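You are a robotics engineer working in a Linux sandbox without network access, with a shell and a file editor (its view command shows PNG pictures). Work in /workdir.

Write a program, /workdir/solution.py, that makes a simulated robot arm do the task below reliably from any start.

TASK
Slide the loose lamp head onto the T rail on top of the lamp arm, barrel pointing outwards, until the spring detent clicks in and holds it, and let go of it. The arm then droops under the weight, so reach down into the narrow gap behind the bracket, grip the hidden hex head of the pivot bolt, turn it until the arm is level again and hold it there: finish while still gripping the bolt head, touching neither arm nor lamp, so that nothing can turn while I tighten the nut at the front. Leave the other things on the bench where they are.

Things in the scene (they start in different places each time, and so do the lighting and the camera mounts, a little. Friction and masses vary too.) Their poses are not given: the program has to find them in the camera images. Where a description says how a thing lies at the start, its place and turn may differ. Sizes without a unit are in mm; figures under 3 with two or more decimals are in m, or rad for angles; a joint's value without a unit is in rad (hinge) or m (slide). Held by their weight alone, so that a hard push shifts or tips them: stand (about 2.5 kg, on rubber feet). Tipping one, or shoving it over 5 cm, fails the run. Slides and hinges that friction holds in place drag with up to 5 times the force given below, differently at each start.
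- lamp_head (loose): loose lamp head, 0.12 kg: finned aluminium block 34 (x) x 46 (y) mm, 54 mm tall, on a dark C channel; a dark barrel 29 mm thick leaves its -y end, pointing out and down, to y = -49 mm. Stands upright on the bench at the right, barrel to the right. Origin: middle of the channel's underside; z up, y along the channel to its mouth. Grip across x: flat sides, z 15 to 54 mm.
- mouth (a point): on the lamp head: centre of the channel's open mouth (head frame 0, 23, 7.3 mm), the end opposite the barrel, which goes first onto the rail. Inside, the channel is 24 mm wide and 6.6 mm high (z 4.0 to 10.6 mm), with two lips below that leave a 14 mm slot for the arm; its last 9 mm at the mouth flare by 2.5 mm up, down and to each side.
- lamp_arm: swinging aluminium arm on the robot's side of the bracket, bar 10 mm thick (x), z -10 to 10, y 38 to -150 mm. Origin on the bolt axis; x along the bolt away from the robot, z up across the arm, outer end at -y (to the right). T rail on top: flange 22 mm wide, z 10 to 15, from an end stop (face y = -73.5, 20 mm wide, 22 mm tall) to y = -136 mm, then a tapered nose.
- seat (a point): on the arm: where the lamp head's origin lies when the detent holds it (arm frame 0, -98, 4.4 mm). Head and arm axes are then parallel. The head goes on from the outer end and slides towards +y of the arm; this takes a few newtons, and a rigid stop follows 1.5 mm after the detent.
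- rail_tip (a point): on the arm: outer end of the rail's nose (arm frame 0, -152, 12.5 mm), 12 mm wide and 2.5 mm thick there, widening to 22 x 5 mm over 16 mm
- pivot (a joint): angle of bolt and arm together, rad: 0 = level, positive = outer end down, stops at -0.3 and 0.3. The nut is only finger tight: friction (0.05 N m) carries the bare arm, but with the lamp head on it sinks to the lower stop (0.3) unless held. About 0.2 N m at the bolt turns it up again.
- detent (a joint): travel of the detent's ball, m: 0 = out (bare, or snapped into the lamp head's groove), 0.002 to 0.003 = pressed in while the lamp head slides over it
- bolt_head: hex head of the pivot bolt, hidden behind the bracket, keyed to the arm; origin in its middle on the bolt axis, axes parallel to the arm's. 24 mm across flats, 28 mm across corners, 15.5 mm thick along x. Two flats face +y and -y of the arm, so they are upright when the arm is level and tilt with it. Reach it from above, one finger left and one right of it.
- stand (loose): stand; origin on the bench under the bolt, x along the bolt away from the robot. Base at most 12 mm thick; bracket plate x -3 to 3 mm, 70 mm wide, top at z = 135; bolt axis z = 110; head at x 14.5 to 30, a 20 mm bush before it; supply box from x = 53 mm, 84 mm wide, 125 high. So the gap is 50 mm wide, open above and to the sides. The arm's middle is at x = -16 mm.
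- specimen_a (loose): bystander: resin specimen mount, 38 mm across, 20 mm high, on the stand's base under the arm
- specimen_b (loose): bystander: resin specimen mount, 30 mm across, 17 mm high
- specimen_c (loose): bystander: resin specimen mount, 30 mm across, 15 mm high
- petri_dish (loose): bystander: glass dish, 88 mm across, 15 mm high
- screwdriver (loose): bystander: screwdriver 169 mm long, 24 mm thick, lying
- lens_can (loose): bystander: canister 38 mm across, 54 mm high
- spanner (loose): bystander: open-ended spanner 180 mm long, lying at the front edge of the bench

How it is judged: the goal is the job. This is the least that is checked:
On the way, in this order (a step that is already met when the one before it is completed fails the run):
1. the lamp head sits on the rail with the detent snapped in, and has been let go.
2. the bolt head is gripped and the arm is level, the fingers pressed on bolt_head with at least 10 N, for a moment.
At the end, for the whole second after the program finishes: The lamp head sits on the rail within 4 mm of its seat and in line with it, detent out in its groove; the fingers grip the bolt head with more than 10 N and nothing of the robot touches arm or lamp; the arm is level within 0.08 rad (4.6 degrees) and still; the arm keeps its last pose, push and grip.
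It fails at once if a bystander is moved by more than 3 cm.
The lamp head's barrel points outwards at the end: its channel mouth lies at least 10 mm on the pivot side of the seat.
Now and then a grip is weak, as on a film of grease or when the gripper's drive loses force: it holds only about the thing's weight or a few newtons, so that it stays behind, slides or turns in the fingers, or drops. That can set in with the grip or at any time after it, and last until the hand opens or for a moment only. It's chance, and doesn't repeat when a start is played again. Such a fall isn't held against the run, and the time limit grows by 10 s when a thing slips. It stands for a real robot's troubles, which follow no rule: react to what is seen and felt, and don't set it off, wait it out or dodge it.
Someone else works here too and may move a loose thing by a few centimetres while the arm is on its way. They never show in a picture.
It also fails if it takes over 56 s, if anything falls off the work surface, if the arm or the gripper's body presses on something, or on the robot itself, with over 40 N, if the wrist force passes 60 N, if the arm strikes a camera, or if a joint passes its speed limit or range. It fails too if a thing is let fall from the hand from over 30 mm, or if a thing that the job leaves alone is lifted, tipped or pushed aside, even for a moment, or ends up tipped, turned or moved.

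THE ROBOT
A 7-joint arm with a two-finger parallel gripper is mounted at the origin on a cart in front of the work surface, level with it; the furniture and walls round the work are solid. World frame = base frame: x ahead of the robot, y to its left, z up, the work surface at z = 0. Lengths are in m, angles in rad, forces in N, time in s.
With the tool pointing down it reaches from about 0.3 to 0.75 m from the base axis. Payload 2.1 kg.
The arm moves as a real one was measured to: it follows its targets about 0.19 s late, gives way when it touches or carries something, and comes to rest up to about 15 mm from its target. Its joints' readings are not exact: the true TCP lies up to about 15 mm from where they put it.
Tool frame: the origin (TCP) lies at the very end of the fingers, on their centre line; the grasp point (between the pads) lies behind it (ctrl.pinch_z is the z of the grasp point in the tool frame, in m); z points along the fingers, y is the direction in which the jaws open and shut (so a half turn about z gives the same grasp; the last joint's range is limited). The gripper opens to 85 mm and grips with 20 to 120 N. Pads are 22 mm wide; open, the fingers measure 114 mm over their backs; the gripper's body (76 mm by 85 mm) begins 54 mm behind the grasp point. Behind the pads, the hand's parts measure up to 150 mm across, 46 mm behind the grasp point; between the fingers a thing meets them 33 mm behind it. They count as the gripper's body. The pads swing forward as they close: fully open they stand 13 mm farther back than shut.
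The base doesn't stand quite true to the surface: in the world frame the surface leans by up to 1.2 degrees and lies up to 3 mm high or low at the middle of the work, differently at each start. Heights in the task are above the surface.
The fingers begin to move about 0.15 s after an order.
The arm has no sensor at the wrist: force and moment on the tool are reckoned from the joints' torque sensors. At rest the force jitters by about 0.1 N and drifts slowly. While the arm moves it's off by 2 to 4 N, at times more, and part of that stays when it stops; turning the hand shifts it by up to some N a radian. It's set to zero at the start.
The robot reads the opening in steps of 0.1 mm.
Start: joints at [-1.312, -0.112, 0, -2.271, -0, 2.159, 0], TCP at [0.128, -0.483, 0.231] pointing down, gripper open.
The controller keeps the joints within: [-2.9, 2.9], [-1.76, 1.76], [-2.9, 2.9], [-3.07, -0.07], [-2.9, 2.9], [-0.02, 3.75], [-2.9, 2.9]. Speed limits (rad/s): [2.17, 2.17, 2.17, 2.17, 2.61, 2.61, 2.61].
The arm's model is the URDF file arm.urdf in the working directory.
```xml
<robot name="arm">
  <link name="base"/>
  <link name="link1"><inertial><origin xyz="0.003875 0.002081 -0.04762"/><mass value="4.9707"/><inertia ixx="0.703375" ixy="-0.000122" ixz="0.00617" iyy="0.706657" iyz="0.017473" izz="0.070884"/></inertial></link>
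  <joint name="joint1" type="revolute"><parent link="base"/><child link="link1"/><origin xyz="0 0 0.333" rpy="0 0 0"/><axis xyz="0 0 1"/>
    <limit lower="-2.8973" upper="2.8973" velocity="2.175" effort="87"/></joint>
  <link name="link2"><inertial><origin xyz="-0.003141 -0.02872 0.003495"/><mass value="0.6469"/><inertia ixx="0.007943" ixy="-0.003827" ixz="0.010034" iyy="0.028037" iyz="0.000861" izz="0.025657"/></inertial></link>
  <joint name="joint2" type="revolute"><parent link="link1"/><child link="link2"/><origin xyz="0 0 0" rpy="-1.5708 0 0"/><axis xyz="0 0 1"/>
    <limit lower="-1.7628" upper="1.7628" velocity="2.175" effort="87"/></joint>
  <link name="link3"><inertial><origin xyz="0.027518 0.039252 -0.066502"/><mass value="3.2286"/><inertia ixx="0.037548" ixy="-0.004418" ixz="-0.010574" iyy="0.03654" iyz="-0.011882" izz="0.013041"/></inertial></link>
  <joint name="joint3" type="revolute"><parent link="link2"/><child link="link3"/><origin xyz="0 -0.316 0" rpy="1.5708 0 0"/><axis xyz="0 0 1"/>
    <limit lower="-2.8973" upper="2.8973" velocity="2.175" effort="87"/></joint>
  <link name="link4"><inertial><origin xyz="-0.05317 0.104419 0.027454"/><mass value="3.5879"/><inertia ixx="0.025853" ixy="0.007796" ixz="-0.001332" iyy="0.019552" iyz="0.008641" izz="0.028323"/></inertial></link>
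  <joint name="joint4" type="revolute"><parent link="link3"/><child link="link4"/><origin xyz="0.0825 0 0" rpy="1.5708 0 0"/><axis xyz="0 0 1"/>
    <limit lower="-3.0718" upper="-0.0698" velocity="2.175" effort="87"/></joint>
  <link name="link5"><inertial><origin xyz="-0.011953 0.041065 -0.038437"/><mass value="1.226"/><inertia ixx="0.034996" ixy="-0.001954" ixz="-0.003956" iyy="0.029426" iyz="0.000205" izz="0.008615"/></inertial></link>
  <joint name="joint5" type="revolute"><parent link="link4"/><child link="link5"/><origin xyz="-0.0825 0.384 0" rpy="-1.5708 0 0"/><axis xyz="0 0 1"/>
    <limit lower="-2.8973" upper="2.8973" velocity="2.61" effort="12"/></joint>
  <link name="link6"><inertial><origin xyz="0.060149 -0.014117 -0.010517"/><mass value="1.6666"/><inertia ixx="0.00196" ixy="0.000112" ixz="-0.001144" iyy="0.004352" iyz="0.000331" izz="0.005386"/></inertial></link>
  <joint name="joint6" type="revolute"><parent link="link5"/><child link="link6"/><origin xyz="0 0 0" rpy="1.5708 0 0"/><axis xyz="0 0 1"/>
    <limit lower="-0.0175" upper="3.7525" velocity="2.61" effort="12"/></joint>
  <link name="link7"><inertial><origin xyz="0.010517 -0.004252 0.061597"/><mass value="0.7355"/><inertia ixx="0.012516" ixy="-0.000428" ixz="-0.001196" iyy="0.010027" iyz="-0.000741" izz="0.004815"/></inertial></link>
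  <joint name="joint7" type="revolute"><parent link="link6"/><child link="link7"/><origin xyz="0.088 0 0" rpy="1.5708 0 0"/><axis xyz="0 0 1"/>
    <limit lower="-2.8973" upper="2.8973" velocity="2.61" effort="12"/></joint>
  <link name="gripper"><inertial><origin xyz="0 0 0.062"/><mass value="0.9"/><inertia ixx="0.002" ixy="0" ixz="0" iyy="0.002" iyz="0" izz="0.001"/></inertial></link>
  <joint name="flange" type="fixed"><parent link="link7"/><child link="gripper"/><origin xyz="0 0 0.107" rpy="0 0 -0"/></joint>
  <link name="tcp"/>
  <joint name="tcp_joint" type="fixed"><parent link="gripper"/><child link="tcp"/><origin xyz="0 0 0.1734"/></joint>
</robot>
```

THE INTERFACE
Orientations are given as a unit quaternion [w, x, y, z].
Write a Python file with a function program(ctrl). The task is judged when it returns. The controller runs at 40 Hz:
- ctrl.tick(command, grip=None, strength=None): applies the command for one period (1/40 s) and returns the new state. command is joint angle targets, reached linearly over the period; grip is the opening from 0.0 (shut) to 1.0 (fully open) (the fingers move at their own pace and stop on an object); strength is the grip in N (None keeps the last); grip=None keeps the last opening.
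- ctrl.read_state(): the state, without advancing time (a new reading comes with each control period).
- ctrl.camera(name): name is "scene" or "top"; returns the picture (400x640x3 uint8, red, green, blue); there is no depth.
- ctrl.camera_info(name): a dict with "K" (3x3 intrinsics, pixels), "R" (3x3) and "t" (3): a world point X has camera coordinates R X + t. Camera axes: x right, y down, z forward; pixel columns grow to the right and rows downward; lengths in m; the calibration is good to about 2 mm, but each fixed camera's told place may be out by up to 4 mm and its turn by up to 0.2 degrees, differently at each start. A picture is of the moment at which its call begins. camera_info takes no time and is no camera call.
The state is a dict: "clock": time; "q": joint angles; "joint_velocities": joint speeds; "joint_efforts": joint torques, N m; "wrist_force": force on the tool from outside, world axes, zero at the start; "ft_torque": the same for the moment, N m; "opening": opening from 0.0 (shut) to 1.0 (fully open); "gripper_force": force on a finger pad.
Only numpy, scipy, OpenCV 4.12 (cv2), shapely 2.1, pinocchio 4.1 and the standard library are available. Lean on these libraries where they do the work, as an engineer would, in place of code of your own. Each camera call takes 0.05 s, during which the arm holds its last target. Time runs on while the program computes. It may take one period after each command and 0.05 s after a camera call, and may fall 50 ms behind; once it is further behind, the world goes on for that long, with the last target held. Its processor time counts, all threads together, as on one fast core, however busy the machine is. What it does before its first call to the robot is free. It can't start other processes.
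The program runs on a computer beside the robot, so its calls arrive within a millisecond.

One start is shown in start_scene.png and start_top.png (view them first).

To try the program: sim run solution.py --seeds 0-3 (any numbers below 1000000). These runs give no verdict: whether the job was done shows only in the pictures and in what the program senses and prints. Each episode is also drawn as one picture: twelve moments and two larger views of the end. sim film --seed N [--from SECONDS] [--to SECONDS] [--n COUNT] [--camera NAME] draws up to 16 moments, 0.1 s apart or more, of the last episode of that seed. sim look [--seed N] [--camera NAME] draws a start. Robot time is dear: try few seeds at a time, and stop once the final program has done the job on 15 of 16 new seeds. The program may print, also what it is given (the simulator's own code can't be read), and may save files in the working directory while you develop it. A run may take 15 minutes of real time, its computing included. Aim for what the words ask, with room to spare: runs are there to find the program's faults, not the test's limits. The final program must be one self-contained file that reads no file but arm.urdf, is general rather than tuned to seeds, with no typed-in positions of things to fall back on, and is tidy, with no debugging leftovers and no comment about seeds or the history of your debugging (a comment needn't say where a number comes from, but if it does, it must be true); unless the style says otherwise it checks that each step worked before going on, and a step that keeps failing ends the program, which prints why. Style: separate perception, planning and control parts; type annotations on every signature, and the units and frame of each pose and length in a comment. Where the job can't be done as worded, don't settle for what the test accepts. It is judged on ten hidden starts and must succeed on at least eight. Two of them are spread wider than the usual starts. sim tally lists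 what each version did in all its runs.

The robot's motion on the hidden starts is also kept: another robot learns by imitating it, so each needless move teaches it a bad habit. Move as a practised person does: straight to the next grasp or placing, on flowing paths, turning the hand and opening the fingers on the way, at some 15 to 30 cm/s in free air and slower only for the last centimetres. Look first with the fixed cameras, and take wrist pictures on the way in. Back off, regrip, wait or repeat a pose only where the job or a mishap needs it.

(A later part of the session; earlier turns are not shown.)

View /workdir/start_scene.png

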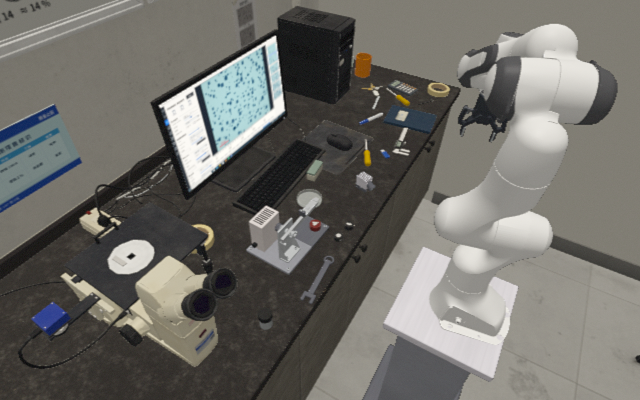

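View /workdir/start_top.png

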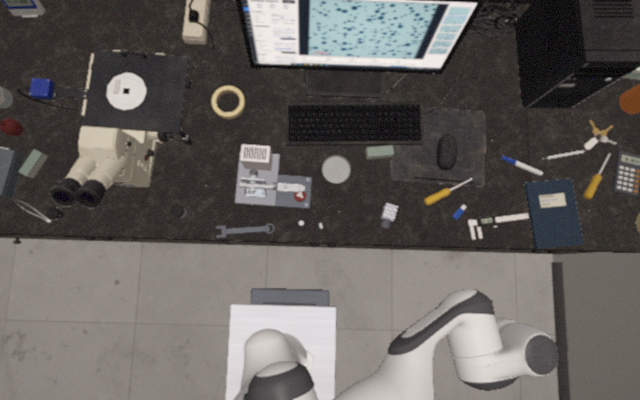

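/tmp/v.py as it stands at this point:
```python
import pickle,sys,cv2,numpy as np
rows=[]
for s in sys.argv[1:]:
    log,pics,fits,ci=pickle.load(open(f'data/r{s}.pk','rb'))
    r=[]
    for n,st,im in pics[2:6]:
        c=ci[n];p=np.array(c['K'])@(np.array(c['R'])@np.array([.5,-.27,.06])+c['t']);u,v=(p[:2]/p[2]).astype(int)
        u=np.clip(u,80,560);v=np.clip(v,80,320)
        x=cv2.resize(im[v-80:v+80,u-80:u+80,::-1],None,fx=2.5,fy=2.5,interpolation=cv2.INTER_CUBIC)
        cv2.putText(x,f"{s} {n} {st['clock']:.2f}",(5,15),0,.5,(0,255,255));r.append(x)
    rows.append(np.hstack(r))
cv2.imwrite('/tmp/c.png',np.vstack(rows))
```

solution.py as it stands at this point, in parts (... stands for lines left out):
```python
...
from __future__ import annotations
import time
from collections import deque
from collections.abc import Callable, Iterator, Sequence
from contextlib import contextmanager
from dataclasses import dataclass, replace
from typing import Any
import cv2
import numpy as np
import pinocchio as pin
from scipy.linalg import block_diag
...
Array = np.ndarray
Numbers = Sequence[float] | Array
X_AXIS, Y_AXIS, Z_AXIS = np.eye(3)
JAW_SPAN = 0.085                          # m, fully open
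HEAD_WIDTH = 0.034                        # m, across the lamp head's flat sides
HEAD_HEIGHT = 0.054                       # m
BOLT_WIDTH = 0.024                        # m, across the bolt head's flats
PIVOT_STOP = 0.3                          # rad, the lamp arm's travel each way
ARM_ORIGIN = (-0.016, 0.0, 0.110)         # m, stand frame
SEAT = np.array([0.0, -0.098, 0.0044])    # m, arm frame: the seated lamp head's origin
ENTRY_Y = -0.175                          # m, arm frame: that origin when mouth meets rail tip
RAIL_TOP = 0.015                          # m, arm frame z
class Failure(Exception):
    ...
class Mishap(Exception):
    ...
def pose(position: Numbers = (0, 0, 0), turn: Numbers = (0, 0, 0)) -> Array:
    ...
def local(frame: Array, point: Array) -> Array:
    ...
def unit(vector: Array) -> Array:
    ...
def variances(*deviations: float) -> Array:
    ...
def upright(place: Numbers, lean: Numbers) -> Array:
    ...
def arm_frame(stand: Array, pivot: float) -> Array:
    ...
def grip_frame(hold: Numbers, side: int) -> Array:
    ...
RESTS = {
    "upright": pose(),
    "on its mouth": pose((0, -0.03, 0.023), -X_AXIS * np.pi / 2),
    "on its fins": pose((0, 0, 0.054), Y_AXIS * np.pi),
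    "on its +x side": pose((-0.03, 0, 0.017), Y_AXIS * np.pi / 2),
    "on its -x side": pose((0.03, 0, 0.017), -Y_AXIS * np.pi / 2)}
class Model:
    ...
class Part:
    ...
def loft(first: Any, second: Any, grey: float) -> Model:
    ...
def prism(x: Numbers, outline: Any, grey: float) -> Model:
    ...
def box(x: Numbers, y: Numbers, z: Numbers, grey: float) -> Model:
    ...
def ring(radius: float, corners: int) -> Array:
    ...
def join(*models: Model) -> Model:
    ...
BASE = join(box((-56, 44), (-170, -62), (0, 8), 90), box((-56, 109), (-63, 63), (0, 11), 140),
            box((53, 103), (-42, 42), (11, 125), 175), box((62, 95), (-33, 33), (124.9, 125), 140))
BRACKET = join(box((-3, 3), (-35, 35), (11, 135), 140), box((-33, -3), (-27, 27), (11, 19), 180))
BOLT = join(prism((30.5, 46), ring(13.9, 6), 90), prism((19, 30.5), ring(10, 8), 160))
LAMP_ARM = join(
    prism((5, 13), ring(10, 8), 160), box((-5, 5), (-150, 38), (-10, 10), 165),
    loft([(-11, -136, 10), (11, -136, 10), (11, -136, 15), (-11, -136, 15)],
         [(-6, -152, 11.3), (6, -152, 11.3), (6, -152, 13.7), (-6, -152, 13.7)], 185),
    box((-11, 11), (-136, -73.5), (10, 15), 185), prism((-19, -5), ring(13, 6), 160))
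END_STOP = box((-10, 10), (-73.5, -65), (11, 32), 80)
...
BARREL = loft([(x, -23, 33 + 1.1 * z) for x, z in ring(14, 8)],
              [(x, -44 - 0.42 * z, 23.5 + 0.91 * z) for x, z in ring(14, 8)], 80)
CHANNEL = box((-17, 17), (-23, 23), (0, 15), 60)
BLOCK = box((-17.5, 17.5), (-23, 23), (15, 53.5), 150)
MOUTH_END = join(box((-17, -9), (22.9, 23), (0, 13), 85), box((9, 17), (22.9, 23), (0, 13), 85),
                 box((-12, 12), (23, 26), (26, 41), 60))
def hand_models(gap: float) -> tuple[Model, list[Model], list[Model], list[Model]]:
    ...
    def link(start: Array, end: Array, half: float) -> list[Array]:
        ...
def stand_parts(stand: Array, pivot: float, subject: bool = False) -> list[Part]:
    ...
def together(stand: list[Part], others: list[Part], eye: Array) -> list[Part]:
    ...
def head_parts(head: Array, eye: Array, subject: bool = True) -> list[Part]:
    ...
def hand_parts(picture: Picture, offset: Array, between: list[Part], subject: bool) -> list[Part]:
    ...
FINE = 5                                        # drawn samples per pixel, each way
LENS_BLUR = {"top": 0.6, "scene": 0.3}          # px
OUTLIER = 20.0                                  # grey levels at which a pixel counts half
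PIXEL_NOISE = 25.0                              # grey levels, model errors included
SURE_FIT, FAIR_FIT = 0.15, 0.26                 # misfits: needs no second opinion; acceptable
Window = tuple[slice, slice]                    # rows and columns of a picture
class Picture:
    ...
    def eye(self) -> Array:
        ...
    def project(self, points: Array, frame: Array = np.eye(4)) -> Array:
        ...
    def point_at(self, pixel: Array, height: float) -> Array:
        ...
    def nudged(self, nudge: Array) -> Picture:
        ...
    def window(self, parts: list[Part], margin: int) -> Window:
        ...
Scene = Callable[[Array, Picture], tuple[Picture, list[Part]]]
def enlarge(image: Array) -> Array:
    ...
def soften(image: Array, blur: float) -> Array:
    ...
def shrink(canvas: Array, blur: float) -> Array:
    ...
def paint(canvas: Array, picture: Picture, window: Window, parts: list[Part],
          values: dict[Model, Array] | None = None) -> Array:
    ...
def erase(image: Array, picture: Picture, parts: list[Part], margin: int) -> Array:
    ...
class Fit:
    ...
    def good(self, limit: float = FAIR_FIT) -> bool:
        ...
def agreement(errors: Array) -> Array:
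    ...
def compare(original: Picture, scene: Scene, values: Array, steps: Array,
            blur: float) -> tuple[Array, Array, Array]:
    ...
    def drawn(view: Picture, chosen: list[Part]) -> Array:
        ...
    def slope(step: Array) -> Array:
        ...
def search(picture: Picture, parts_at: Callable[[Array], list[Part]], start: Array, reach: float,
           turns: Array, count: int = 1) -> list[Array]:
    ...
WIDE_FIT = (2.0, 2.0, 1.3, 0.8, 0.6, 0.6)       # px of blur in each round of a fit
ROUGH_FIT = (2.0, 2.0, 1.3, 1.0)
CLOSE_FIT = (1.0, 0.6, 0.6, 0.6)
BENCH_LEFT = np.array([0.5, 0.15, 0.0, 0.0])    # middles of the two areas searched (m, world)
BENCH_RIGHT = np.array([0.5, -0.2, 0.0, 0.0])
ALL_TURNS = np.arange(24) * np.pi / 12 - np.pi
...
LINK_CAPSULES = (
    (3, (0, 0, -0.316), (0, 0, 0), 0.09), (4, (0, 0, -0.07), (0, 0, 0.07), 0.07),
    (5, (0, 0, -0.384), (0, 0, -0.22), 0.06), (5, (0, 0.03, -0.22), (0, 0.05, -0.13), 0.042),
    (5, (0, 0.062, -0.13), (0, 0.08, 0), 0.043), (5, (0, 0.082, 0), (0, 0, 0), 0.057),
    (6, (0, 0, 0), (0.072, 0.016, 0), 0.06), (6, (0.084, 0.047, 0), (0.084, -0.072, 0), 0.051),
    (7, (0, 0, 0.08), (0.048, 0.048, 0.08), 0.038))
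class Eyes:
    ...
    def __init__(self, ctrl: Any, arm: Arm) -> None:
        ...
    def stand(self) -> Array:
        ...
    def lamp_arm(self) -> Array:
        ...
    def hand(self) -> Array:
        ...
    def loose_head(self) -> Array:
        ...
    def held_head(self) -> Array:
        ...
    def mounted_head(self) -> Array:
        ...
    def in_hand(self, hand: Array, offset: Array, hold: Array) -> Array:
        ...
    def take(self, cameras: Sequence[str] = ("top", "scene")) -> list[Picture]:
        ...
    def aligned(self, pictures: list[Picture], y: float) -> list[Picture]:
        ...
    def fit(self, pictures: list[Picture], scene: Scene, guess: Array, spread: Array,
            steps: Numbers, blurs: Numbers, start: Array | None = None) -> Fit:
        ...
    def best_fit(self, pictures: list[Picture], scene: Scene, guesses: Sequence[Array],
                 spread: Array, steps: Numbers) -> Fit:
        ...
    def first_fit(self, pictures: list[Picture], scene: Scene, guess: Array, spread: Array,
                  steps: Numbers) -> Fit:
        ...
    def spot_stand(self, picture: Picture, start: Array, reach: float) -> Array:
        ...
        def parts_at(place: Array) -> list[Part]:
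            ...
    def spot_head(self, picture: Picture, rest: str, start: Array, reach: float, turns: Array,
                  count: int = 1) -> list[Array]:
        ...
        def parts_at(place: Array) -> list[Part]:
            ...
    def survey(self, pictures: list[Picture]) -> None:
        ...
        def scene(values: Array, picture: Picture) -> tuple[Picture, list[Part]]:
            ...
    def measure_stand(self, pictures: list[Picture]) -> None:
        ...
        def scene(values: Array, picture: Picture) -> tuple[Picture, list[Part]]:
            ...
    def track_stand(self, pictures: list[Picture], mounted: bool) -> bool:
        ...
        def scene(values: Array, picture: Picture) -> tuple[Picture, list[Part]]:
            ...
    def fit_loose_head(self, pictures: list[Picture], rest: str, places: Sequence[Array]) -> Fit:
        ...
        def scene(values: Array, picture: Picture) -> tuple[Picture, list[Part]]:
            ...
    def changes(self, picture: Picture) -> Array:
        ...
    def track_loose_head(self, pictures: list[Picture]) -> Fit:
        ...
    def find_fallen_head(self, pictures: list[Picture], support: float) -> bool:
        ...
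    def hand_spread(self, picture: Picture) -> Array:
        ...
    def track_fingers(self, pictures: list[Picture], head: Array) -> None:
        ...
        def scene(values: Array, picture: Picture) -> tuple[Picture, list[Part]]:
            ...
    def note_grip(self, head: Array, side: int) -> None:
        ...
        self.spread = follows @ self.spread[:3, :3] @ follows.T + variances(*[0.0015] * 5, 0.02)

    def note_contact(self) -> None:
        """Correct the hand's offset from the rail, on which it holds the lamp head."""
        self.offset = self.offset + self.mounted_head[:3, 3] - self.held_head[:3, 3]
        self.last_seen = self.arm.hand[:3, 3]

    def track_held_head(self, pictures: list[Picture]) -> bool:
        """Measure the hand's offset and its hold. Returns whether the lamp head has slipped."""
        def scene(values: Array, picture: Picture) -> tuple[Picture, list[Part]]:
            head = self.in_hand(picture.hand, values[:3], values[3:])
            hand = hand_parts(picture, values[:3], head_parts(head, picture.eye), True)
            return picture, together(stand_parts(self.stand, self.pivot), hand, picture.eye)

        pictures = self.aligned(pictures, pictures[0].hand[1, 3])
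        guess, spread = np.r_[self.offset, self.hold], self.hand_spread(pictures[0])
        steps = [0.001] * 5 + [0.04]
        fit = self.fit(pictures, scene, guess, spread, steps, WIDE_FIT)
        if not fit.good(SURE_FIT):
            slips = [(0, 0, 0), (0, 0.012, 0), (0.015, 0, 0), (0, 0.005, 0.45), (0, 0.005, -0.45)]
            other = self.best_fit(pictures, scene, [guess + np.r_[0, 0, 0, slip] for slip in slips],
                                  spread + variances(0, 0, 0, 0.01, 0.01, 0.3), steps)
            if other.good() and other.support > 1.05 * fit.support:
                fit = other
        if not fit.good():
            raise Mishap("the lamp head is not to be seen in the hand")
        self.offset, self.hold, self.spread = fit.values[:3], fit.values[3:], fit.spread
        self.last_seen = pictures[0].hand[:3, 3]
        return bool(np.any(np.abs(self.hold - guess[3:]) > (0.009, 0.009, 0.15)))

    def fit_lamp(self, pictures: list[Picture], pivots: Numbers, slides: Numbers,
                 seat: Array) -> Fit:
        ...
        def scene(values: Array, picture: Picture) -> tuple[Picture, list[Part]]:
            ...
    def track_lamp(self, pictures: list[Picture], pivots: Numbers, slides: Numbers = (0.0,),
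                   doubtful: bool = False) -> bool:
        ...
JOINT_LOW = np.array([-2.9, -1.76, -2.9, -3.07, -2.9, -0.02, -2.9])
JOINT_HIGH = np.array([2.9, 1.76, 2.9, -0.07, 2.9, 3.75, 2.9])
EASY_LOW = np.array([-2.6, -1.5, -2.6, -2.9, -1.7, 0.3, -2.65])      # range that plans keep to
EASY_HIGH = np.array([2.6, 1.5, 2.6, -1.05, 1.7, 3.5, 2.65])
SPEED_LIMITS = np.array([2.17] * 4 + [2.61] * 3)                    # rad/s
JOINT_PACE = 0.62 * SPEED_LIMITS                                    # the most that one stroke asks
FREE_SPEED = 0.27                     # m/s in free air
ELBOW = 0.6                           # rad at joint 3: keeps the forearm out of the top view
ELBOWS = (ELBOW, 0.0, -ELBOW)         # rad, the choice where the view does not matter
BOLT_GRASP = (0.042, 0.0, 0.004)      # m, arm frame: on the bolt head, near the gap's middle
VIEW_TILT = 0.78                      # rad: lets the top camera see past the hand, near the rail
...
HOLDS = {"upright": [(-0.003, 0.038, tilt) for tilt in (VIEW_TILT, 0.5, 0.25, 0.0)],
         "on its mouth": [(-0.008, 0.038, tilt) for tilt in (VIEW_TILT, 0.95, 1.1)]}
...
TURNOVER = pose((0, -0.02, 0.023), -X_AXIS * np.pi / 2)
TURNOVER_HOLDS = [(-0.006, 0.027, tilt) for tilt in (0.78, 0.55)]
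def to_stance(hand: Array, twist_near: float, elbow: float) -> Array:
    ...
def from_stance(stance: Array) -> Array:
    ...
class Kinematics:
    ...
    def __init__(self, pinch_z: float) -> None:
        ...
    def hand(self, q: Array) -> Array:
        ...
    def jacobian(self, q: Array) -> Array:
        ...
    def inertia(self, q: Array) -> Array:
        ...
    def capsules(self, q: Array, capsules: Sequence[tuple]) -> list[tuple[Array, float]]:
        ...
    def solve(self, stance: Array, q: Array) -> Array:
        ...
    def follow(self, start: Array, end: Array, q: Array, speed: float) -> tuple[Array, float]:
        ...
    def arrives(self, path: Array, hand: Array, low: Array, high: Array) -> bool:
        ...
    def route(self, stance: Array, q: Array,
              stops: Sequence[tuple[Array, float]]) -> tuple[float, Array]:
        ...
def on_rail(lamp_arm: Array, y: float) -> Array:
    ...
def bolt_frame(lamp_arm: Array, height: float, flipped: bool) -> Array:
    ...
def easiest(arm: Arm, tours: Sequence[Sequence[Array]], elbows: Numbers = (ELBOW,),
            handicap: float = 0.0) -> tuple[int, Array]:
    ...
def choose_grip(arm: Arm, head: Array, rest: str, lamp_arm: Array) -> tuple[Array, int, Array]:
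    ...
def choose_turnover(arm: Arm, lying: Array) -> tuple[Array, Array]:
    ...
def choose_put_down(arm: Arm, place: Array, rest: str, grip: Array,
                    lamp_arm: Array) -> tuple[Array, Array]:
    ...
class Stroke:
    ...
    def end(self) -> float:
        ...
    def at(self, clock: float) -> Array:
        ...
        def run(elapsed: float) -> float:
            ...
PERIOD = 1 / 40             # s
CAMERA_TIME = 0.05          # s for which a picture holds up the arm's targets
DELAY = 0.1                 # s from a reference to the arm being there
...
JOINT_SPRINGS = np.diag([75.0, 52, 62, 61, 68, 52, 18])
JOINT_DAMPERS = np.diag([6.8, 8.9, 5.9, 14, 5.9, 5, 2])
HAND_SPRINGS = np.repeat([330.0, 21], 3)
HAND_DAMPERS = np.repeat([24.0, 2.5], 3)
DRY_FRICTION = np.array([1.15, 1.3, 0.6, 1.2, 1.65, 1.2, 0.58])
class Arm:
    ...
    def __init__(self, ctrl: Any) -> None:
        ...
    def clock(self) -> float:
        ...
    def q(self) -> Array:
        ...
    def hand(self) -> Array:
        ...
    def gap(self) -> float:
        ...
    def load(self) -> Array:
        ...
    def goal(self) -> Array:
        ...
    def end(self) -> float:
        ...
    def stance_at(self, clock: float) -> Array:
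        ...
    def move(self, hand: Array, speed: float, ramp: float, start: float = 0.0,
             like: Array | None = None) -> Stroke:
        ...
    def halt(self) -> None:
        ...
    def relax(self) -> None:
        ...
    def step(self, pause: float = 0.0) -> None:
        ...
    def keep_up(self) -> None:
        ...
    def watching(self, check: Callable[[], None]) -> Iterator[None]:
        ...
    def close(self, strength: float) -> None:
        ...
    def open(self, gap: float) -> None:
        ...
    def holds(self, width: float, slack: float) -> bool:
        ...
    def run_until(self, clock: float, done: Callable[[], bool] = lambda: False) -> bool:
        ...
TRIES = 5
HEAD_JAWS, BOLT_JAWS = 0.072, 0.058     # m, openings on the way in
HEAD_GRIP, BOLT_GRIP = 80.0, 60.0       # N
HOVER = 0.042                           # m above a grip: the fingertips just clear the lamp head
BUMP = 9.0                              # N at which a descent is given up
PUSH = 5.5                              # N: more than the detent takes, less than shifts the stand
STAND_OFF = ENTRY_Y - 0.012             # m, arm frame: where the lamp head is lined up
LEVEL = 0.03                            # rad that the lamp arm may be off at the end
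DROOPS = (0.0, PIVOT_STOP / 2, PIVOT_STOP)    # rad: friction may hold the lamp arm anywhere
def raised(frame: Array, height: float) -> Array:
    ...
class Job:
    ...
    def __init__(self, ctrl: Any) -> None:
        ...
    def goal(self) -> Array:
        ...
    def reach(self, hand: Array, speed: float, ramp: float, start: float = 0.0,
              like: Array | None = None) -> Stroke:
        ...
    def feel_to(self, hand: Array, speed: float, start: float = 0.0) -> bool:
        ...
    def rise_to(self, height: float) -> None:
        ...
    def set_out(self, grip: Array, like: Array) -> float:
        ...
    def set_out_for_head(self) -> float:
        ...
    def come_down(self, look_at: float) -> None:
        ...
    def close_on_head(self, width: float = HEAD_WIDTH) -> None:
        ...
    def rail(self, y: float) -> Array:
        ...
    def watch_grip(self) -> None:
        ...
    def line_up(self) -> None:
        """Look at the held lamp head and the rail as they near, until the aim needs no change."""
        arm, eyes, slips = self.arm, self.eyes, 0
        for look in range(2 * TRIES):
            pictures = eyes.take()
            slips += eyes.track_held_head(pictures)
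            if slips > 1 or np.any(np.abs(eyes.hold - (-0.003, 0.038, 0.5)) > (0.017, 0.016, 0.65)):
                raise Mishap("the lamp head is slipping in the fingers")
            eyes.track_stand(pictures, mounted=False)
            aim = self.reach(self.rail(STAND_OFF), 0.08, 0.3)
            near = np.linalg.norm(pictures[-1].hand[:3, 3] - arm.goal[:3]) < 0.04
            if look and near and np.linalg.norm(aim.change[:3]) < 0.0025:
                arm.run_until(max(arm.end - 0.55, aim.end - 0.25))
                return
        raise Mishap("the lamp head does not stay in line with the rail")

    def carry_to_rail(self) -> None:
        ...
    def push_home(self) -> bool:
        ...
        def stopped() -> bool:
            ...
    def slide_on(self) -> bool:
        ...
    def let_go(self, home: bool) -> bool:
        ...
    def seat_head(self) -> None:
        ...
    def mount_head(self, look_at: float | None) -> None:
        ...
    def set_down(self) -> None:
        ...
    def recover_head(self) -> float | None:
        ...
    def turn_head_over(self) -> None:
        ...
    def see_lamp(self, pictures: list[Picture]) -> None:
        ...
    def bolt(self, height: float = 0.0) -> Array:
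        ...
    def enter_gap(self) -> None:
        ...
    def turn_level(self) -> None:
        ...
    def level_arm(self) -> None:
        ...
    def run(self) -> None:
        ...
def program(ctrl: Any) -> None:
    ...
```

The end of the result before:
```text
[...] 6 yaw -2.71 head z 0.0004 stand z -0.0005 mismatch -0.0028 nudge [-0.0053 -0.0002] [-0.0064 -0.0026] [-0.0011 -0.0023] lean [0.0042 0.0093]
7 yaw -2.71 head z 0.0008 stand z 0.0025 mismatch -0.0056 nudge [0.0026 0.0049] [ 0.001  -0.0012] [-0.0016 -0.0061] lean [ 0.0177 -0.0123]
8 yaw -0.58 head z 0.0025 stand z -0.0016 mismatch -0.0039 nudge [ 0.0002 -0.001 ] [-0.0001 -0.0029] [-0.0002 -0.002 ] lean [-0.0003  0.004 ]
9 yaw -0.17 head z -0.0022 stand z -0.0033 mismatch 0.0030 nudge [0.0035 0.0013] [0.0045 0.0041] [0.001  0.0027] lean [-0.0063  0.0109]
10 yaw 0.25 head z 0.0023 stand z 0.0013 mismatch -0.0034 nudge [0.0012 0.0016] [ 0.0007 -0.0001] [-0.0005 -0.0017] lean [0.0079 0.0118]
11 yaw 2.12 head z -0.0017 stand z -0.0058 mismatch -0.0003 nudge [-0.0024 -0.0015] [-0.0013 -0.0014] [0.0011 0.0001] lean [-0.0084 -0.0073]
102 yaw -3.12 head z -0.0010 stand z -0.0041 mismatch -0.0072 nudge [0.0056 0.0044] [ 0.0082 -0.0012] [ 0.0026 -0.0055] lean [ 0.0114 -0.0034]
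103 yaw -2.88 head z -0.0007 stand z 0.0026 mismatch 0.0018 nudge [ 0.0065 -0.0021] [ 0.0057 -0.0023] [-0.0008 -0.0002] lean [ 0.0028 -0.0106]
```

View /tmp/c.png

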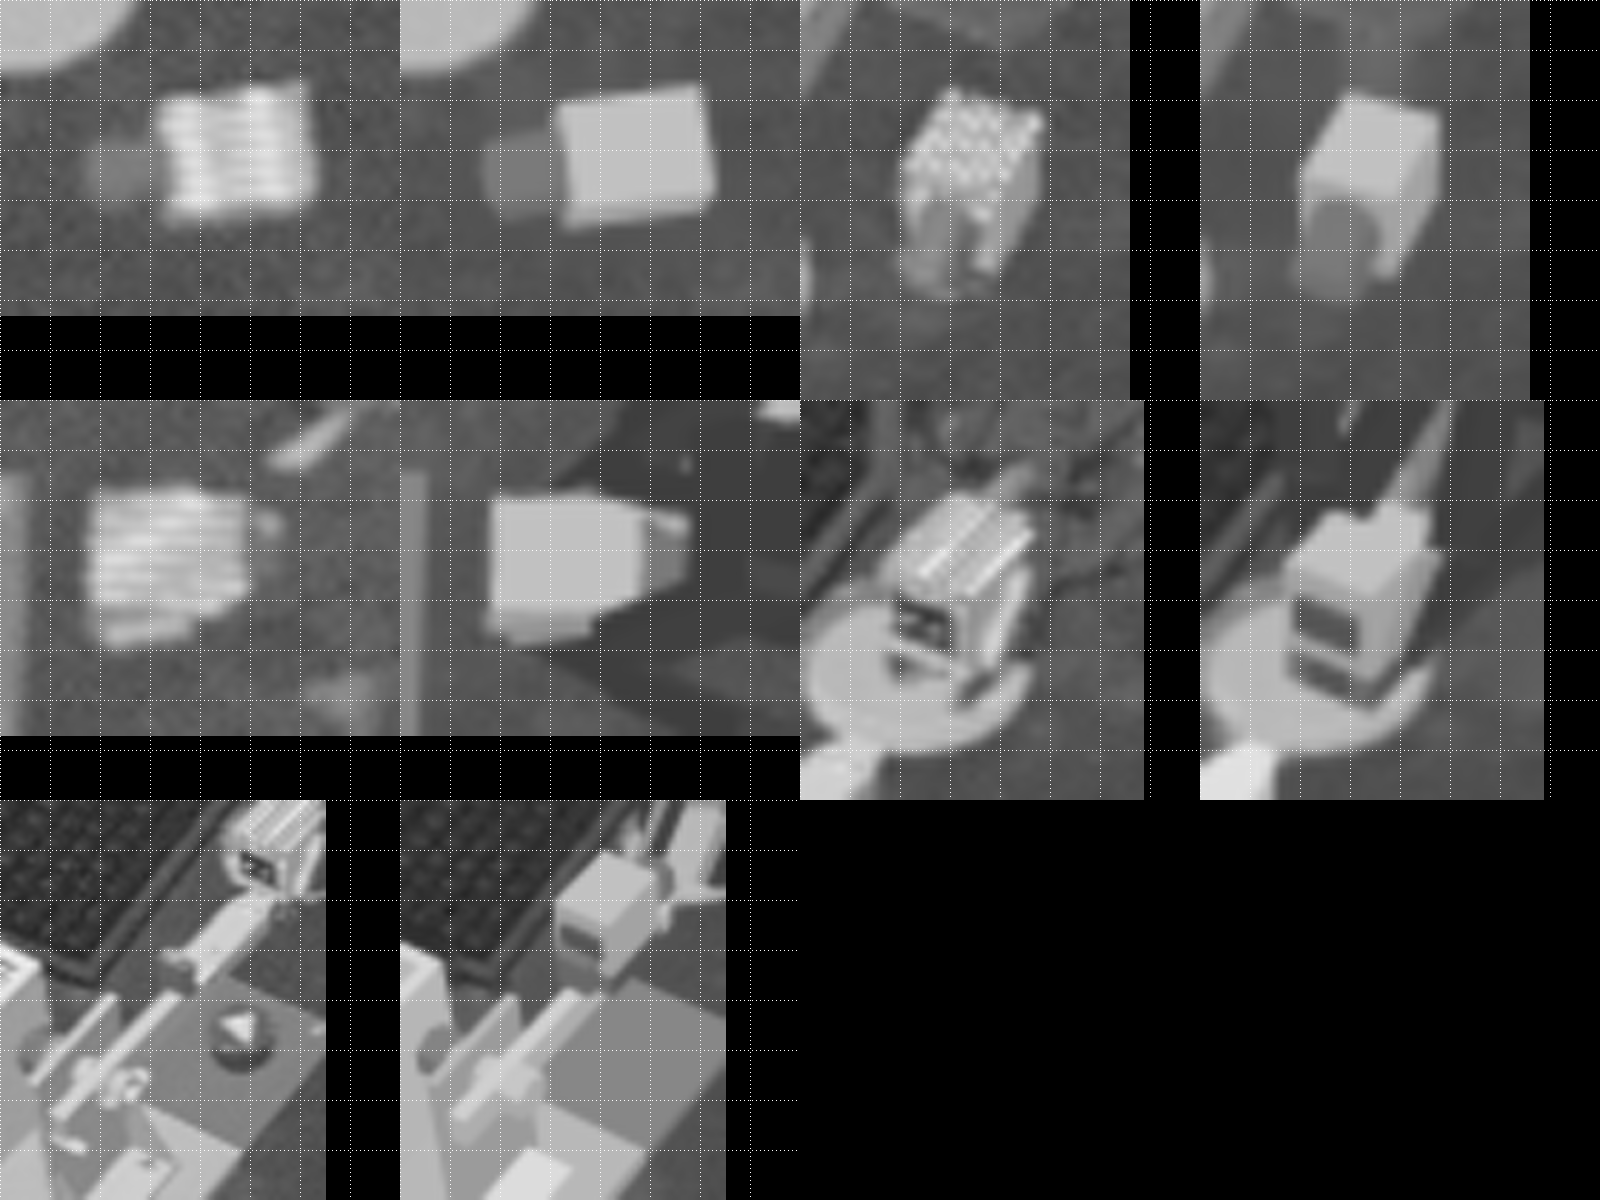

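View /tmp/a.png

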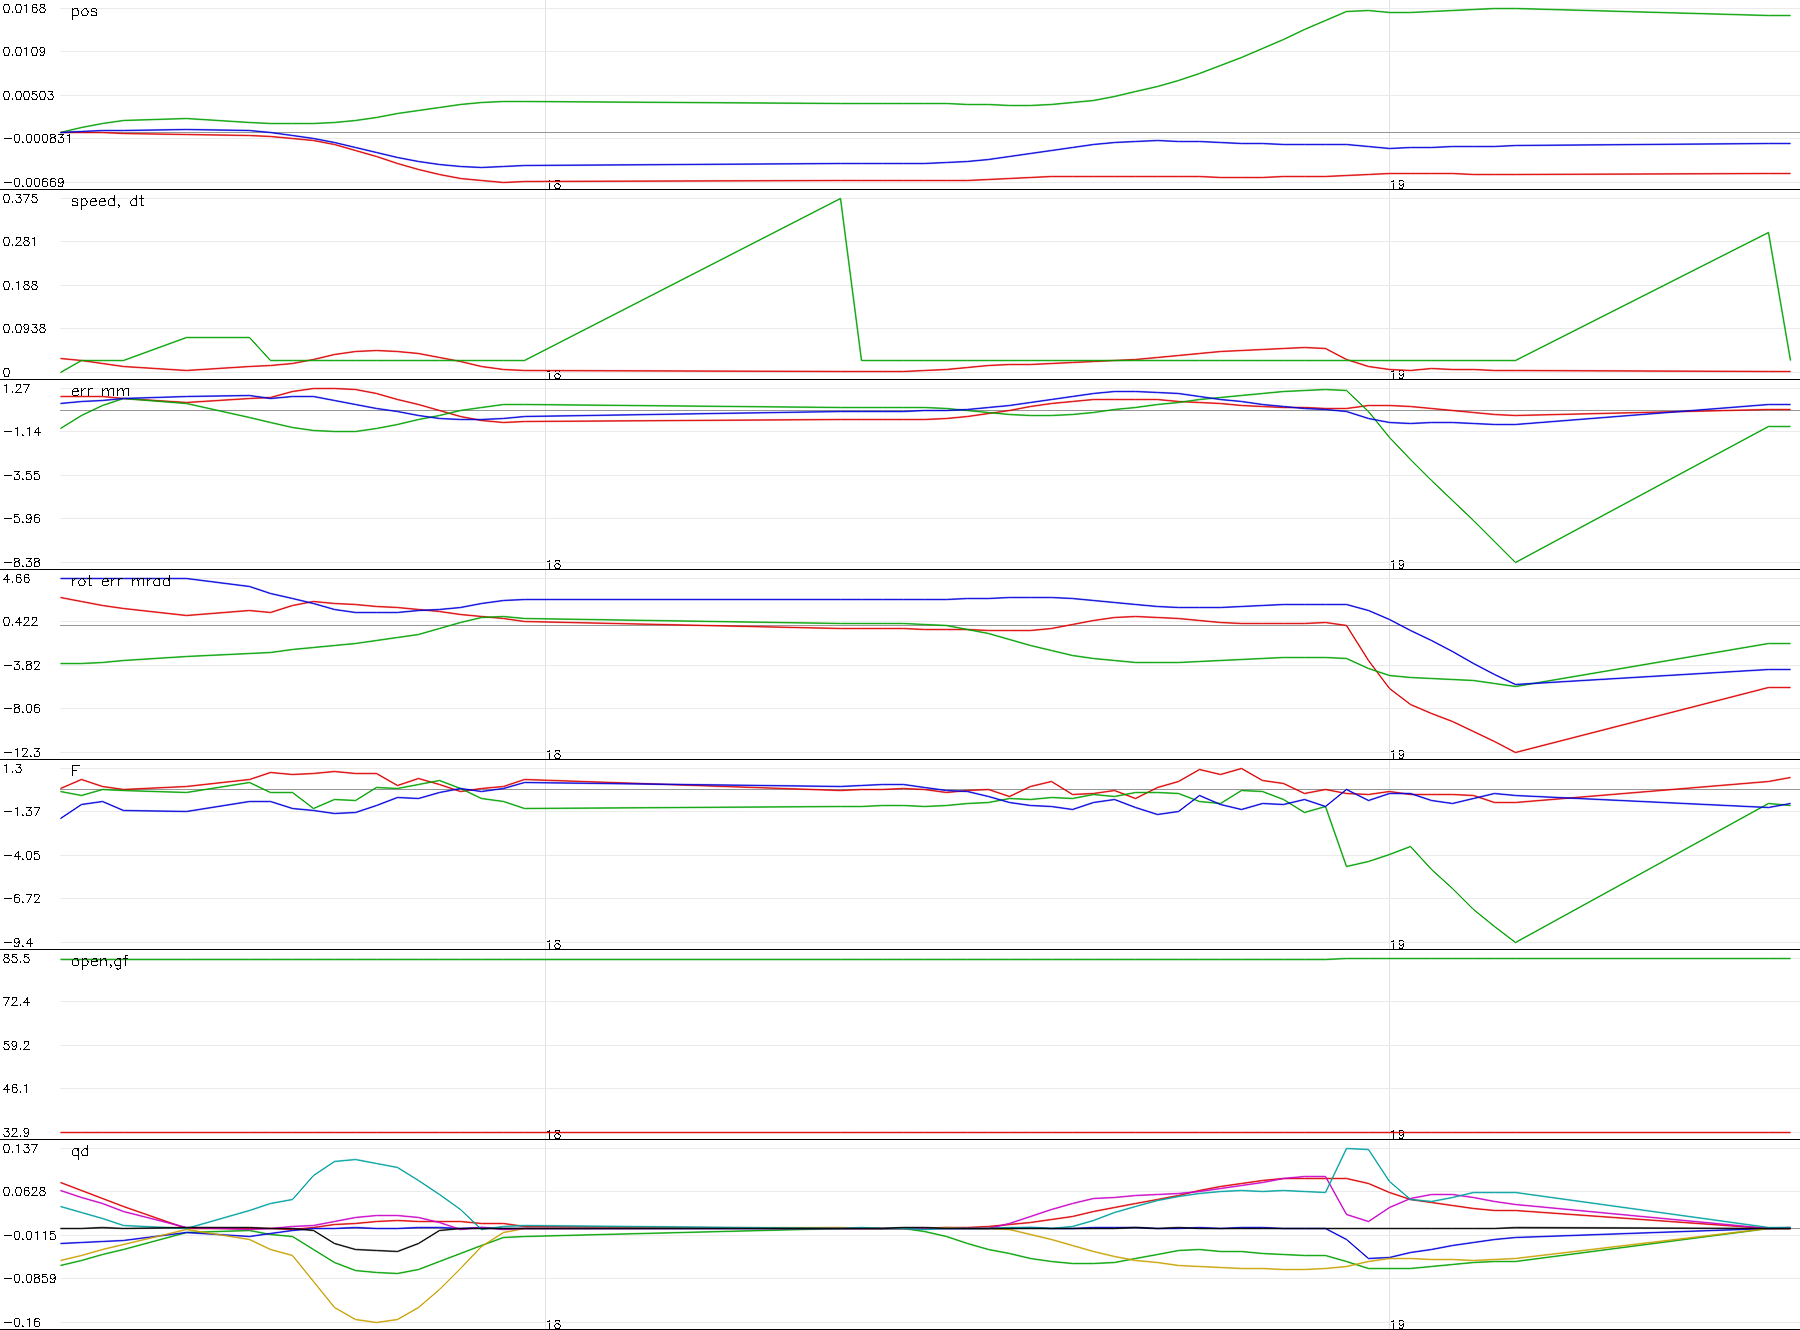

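```bash
cd /workdir && cat > dev/held.py <<'E'
import sys;sys.path.insert(0,'.')
import solution as sol,pickle,numpy as np,cv2
from dataclasses import replace
np.set_printoptions(suppress=True,linewidth=190,precision=4)
class C:
    pinch_z=-.0187
    def __init__(s,pics,ci):s.pics=pics;s.ci=ci;s.i=0
    def read_state(s):return s.pics[s.i][1]
    def tick(s,*a):return s.pics[s.i][1]
    def camera(s,n):assert n==s.pics[s.i][0];return s.pics[s.i][2]
    def camera_info(s,n):return s.ci[n]
def load(seed):
    log,pics,fits,ci=pickle.load(open(f'data/r{seed}.pk','rb'))
    c=C(pics,ci);a=sol.Arm(c);a.keep_up=lambda:None
    a.step=lambda pause=0:setattr(a,'state',c.read_state())
    e=sol.Eyes(c,a)
    def take(i):
        c.i=i;return e.take([pics[i][0]])[0]
    p=[take(0),take(1)];e.survey(p);e.measure_stand(p)
    return e,take,log,pics,fits
def show(rows,fn='/tmp/c.png',Z=400):
    out=[]
    for r in rows:
        o=[]
        for im in r:
            k=Z/max(im.shape);x=cv2.resize(255*(np.clip(im,0,255)/255)**.7,None,fx=k,fy=k,interpolation=cv2.INTER_CUBIC).clip(0,255).astype(np.uint8)
            c=np.zeros((Z,Z),np.uint8);c[:x.shape[0],:x.shape[1]]=x[:Z,:Z];c[::50,::4]=255;c[::4,::50]=255;o.append(c)
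        out.append(np.hstack(o))
    cv2.imwrite(fn,np.vstack(out))
def views(scene,v,pp,m=8):
    r=[]
    for x in pp:
        x,p=scene(v,x);w=x.window(p,m);r+=[x.grey[w],sol.shrink(sol.paint(sol.enlarge(x.bare[w]),x,w,p),.5)]
    return r
E
cp data/r102.pk data/r1102.pk
cat > /tmp/h.py <<'E'
exec(open('dev/held.py').read())
e,take,log,pics,fits=load(1102)
f=[f for f in fits if f[0]=='track_held_head'][-1];st=f[4]
e.offset=st['offset'];e.side=int(st['side']);e.pivot=float(st['pivot'])
rows=[]
for T in (17.5,35):
  i=max(i for i,p in enumerate(pics) if p[0]=='top' and p[1]['clock']<T);raw=[take(i),take(i+1)]
  for ysite in (raw[0].hand[1,3],1):
    pp=e.aligned(raw,ysite)
    def scene(v,p):
        hand=sol.pose(v[:3])@p.hand
        head=hand@np.linalg.inv(sol.grip_frame(v[3:6],e.side))@sol.pose((v[6],0,0),(0,v[7],v[8]))
        return p,sol.together(sol.stand_parts(e.stand,e.pivot),sol.hand_parts(p,v[:3],sol.head_parts(head,p.eye),True),p.eye)
    for g,sd in (([.005,.006,.004,-.005,.027,.76],1e-5),([.005,.008,.014,-.003,.038,.78],1e-5),([.005,.008,.018,-.003,.038,.78],1e-5),([.005,.008,.014,-.003,.038,.78],1)):
        r=e.fit(pp,scene,np.r_[g,0,0,0],sol.variances(*[.005]*5,.05,.003*sd,.05*sd,.05*sd),[.001]*5+[.04,.001,.04,.04],(1,1,.6,.6,.6,.6,.6,.6))
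        h=scene(r.values,pp[0])[1];h=[p for p in h if p.model is sol.BLOCK][0].frame
        print(T,round(ysite,2),r.values,round(r.misfit,3),round(r.support),'mouth',sol.local(e.lamp_arm,(h@[0,.023,.0073,1])[:3])*1e3-[0,0,11.7])
        if ysite==1 and T==35:rows.append(views(scene,r.values,pp,14))
show(rows)
E
python /tmp/h.py
```

View /tmp/c.png

```text
17.5 -0.12 [ 0.0061  0.0085  0.003  -0.0034  0.0244  0.7489 -0.     -0.     -0.    ] 0.169 391 mouth [   4.9271 -228.8006    2.1154]
17.5 -0.12 [ 0.0052  0.0082  0.008  -0.0036  0.0292  0.7566  0.      0.     -0.    ] 0.176 387 mouth [   4.3956 -228.9857    2.1895]
17.5 -0.12 [ 0.0046  0.0084  0.0103 -0.0037  0.031   0.7415  0.      0.     -0.    ] 0.177 385 mouth [   3.9503 -228.2162    3.0186]
17.5 -0.12 [ 0.0037  0.0082  0.0123 -0.0029  0.0342  0.7679  0.0012  0.0147 -0.0548] 0.169 396 mouth [   6.0562 -229.7873    1.3585]
17.5 1 [ 0.0076  0.008  -0.0013 -0.0042  0.0256  0.742   0.      0.     -0.    ] 0.176 384 mouth [   6.5001 -228.6669   -3.1197]
17.5 1 [ 0.0063  0.0083  0.0042 -0.0042  0.0302  0.735   0.      0.     -0.    ] 0.184 377 mouth [   5.4749 -227.9856   -2.1344]
17.5 1 [ 0.006   0.0081  0.0059 -0.0043  0.0318  0.7316  0.      0.     -0.    ] 0.185 377 mouth [   5.2993 -227.8605   -1.897 ]
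17.5 1 [ 0.0044  0.0081  0.0099 -0.0026  0.0379  0.7684  0.0031  0.0066 -0.0616] 0.168 396 mouth [   8.8759 -230.392    -4.5499]
35 -0.09 [ 0.0058  0.0068  0.0034 -0.0048  0.0256  0.7611  0.      0.     -0.    ] 0.163 422 mouth [   0.52   -194.0721    0.6343]
35 -0.09 [ 0.0049  0.0066  0.008  -0.0055  0.0296  0.7497  0.      0.     -0.    ] 0.164 422 mouth [  -0.3813 -193.1928    1.5674]
35 -0.09 [ 0.0047  0.0065  0.0097 -0.0054  0.0315  0.7472  0.      0.     -0.    ] 0.167 418 mouth [  -0.5141 -193.1457    1.5086]
35 -0.09 [ 0.0031  0.0072  0.0132 -0.0035  0.0363  0.7753  0.0027  0.0094 -0.0202] 0.16 426 mouth [   1.0947 -194.9832   -0.6608]
35 1 [ 0.0068  0.0063  0.0008 -0.0057  0.0271  0.7494  0.      0.     -0.    ] 0.161 425 mouth [   1.5079 -193.5621   -3.1257]
35 1 [ 0.0061  0.0067  0.0046 -0.0055  0.0306  0.7385  0.      0.     -0.    ] 0.168 417 mouth [   0.7979 -192.8574   -2.5394]
35 1 [ 0.0058  0.0069  0.0059 -0.0055  0.0316  0.7392  0.      0.     -0.    ] 0.172 413 mouth [   0.4703 -192.6512   -2.2063]
35 1 [ 0.0039  0.0073  0.0104 -0.0039  0.0374  0.7581  0.0026  0.0176 -0.0273] 0.158 427 mouth [   1.9816 -194.136    -4.1098]
```

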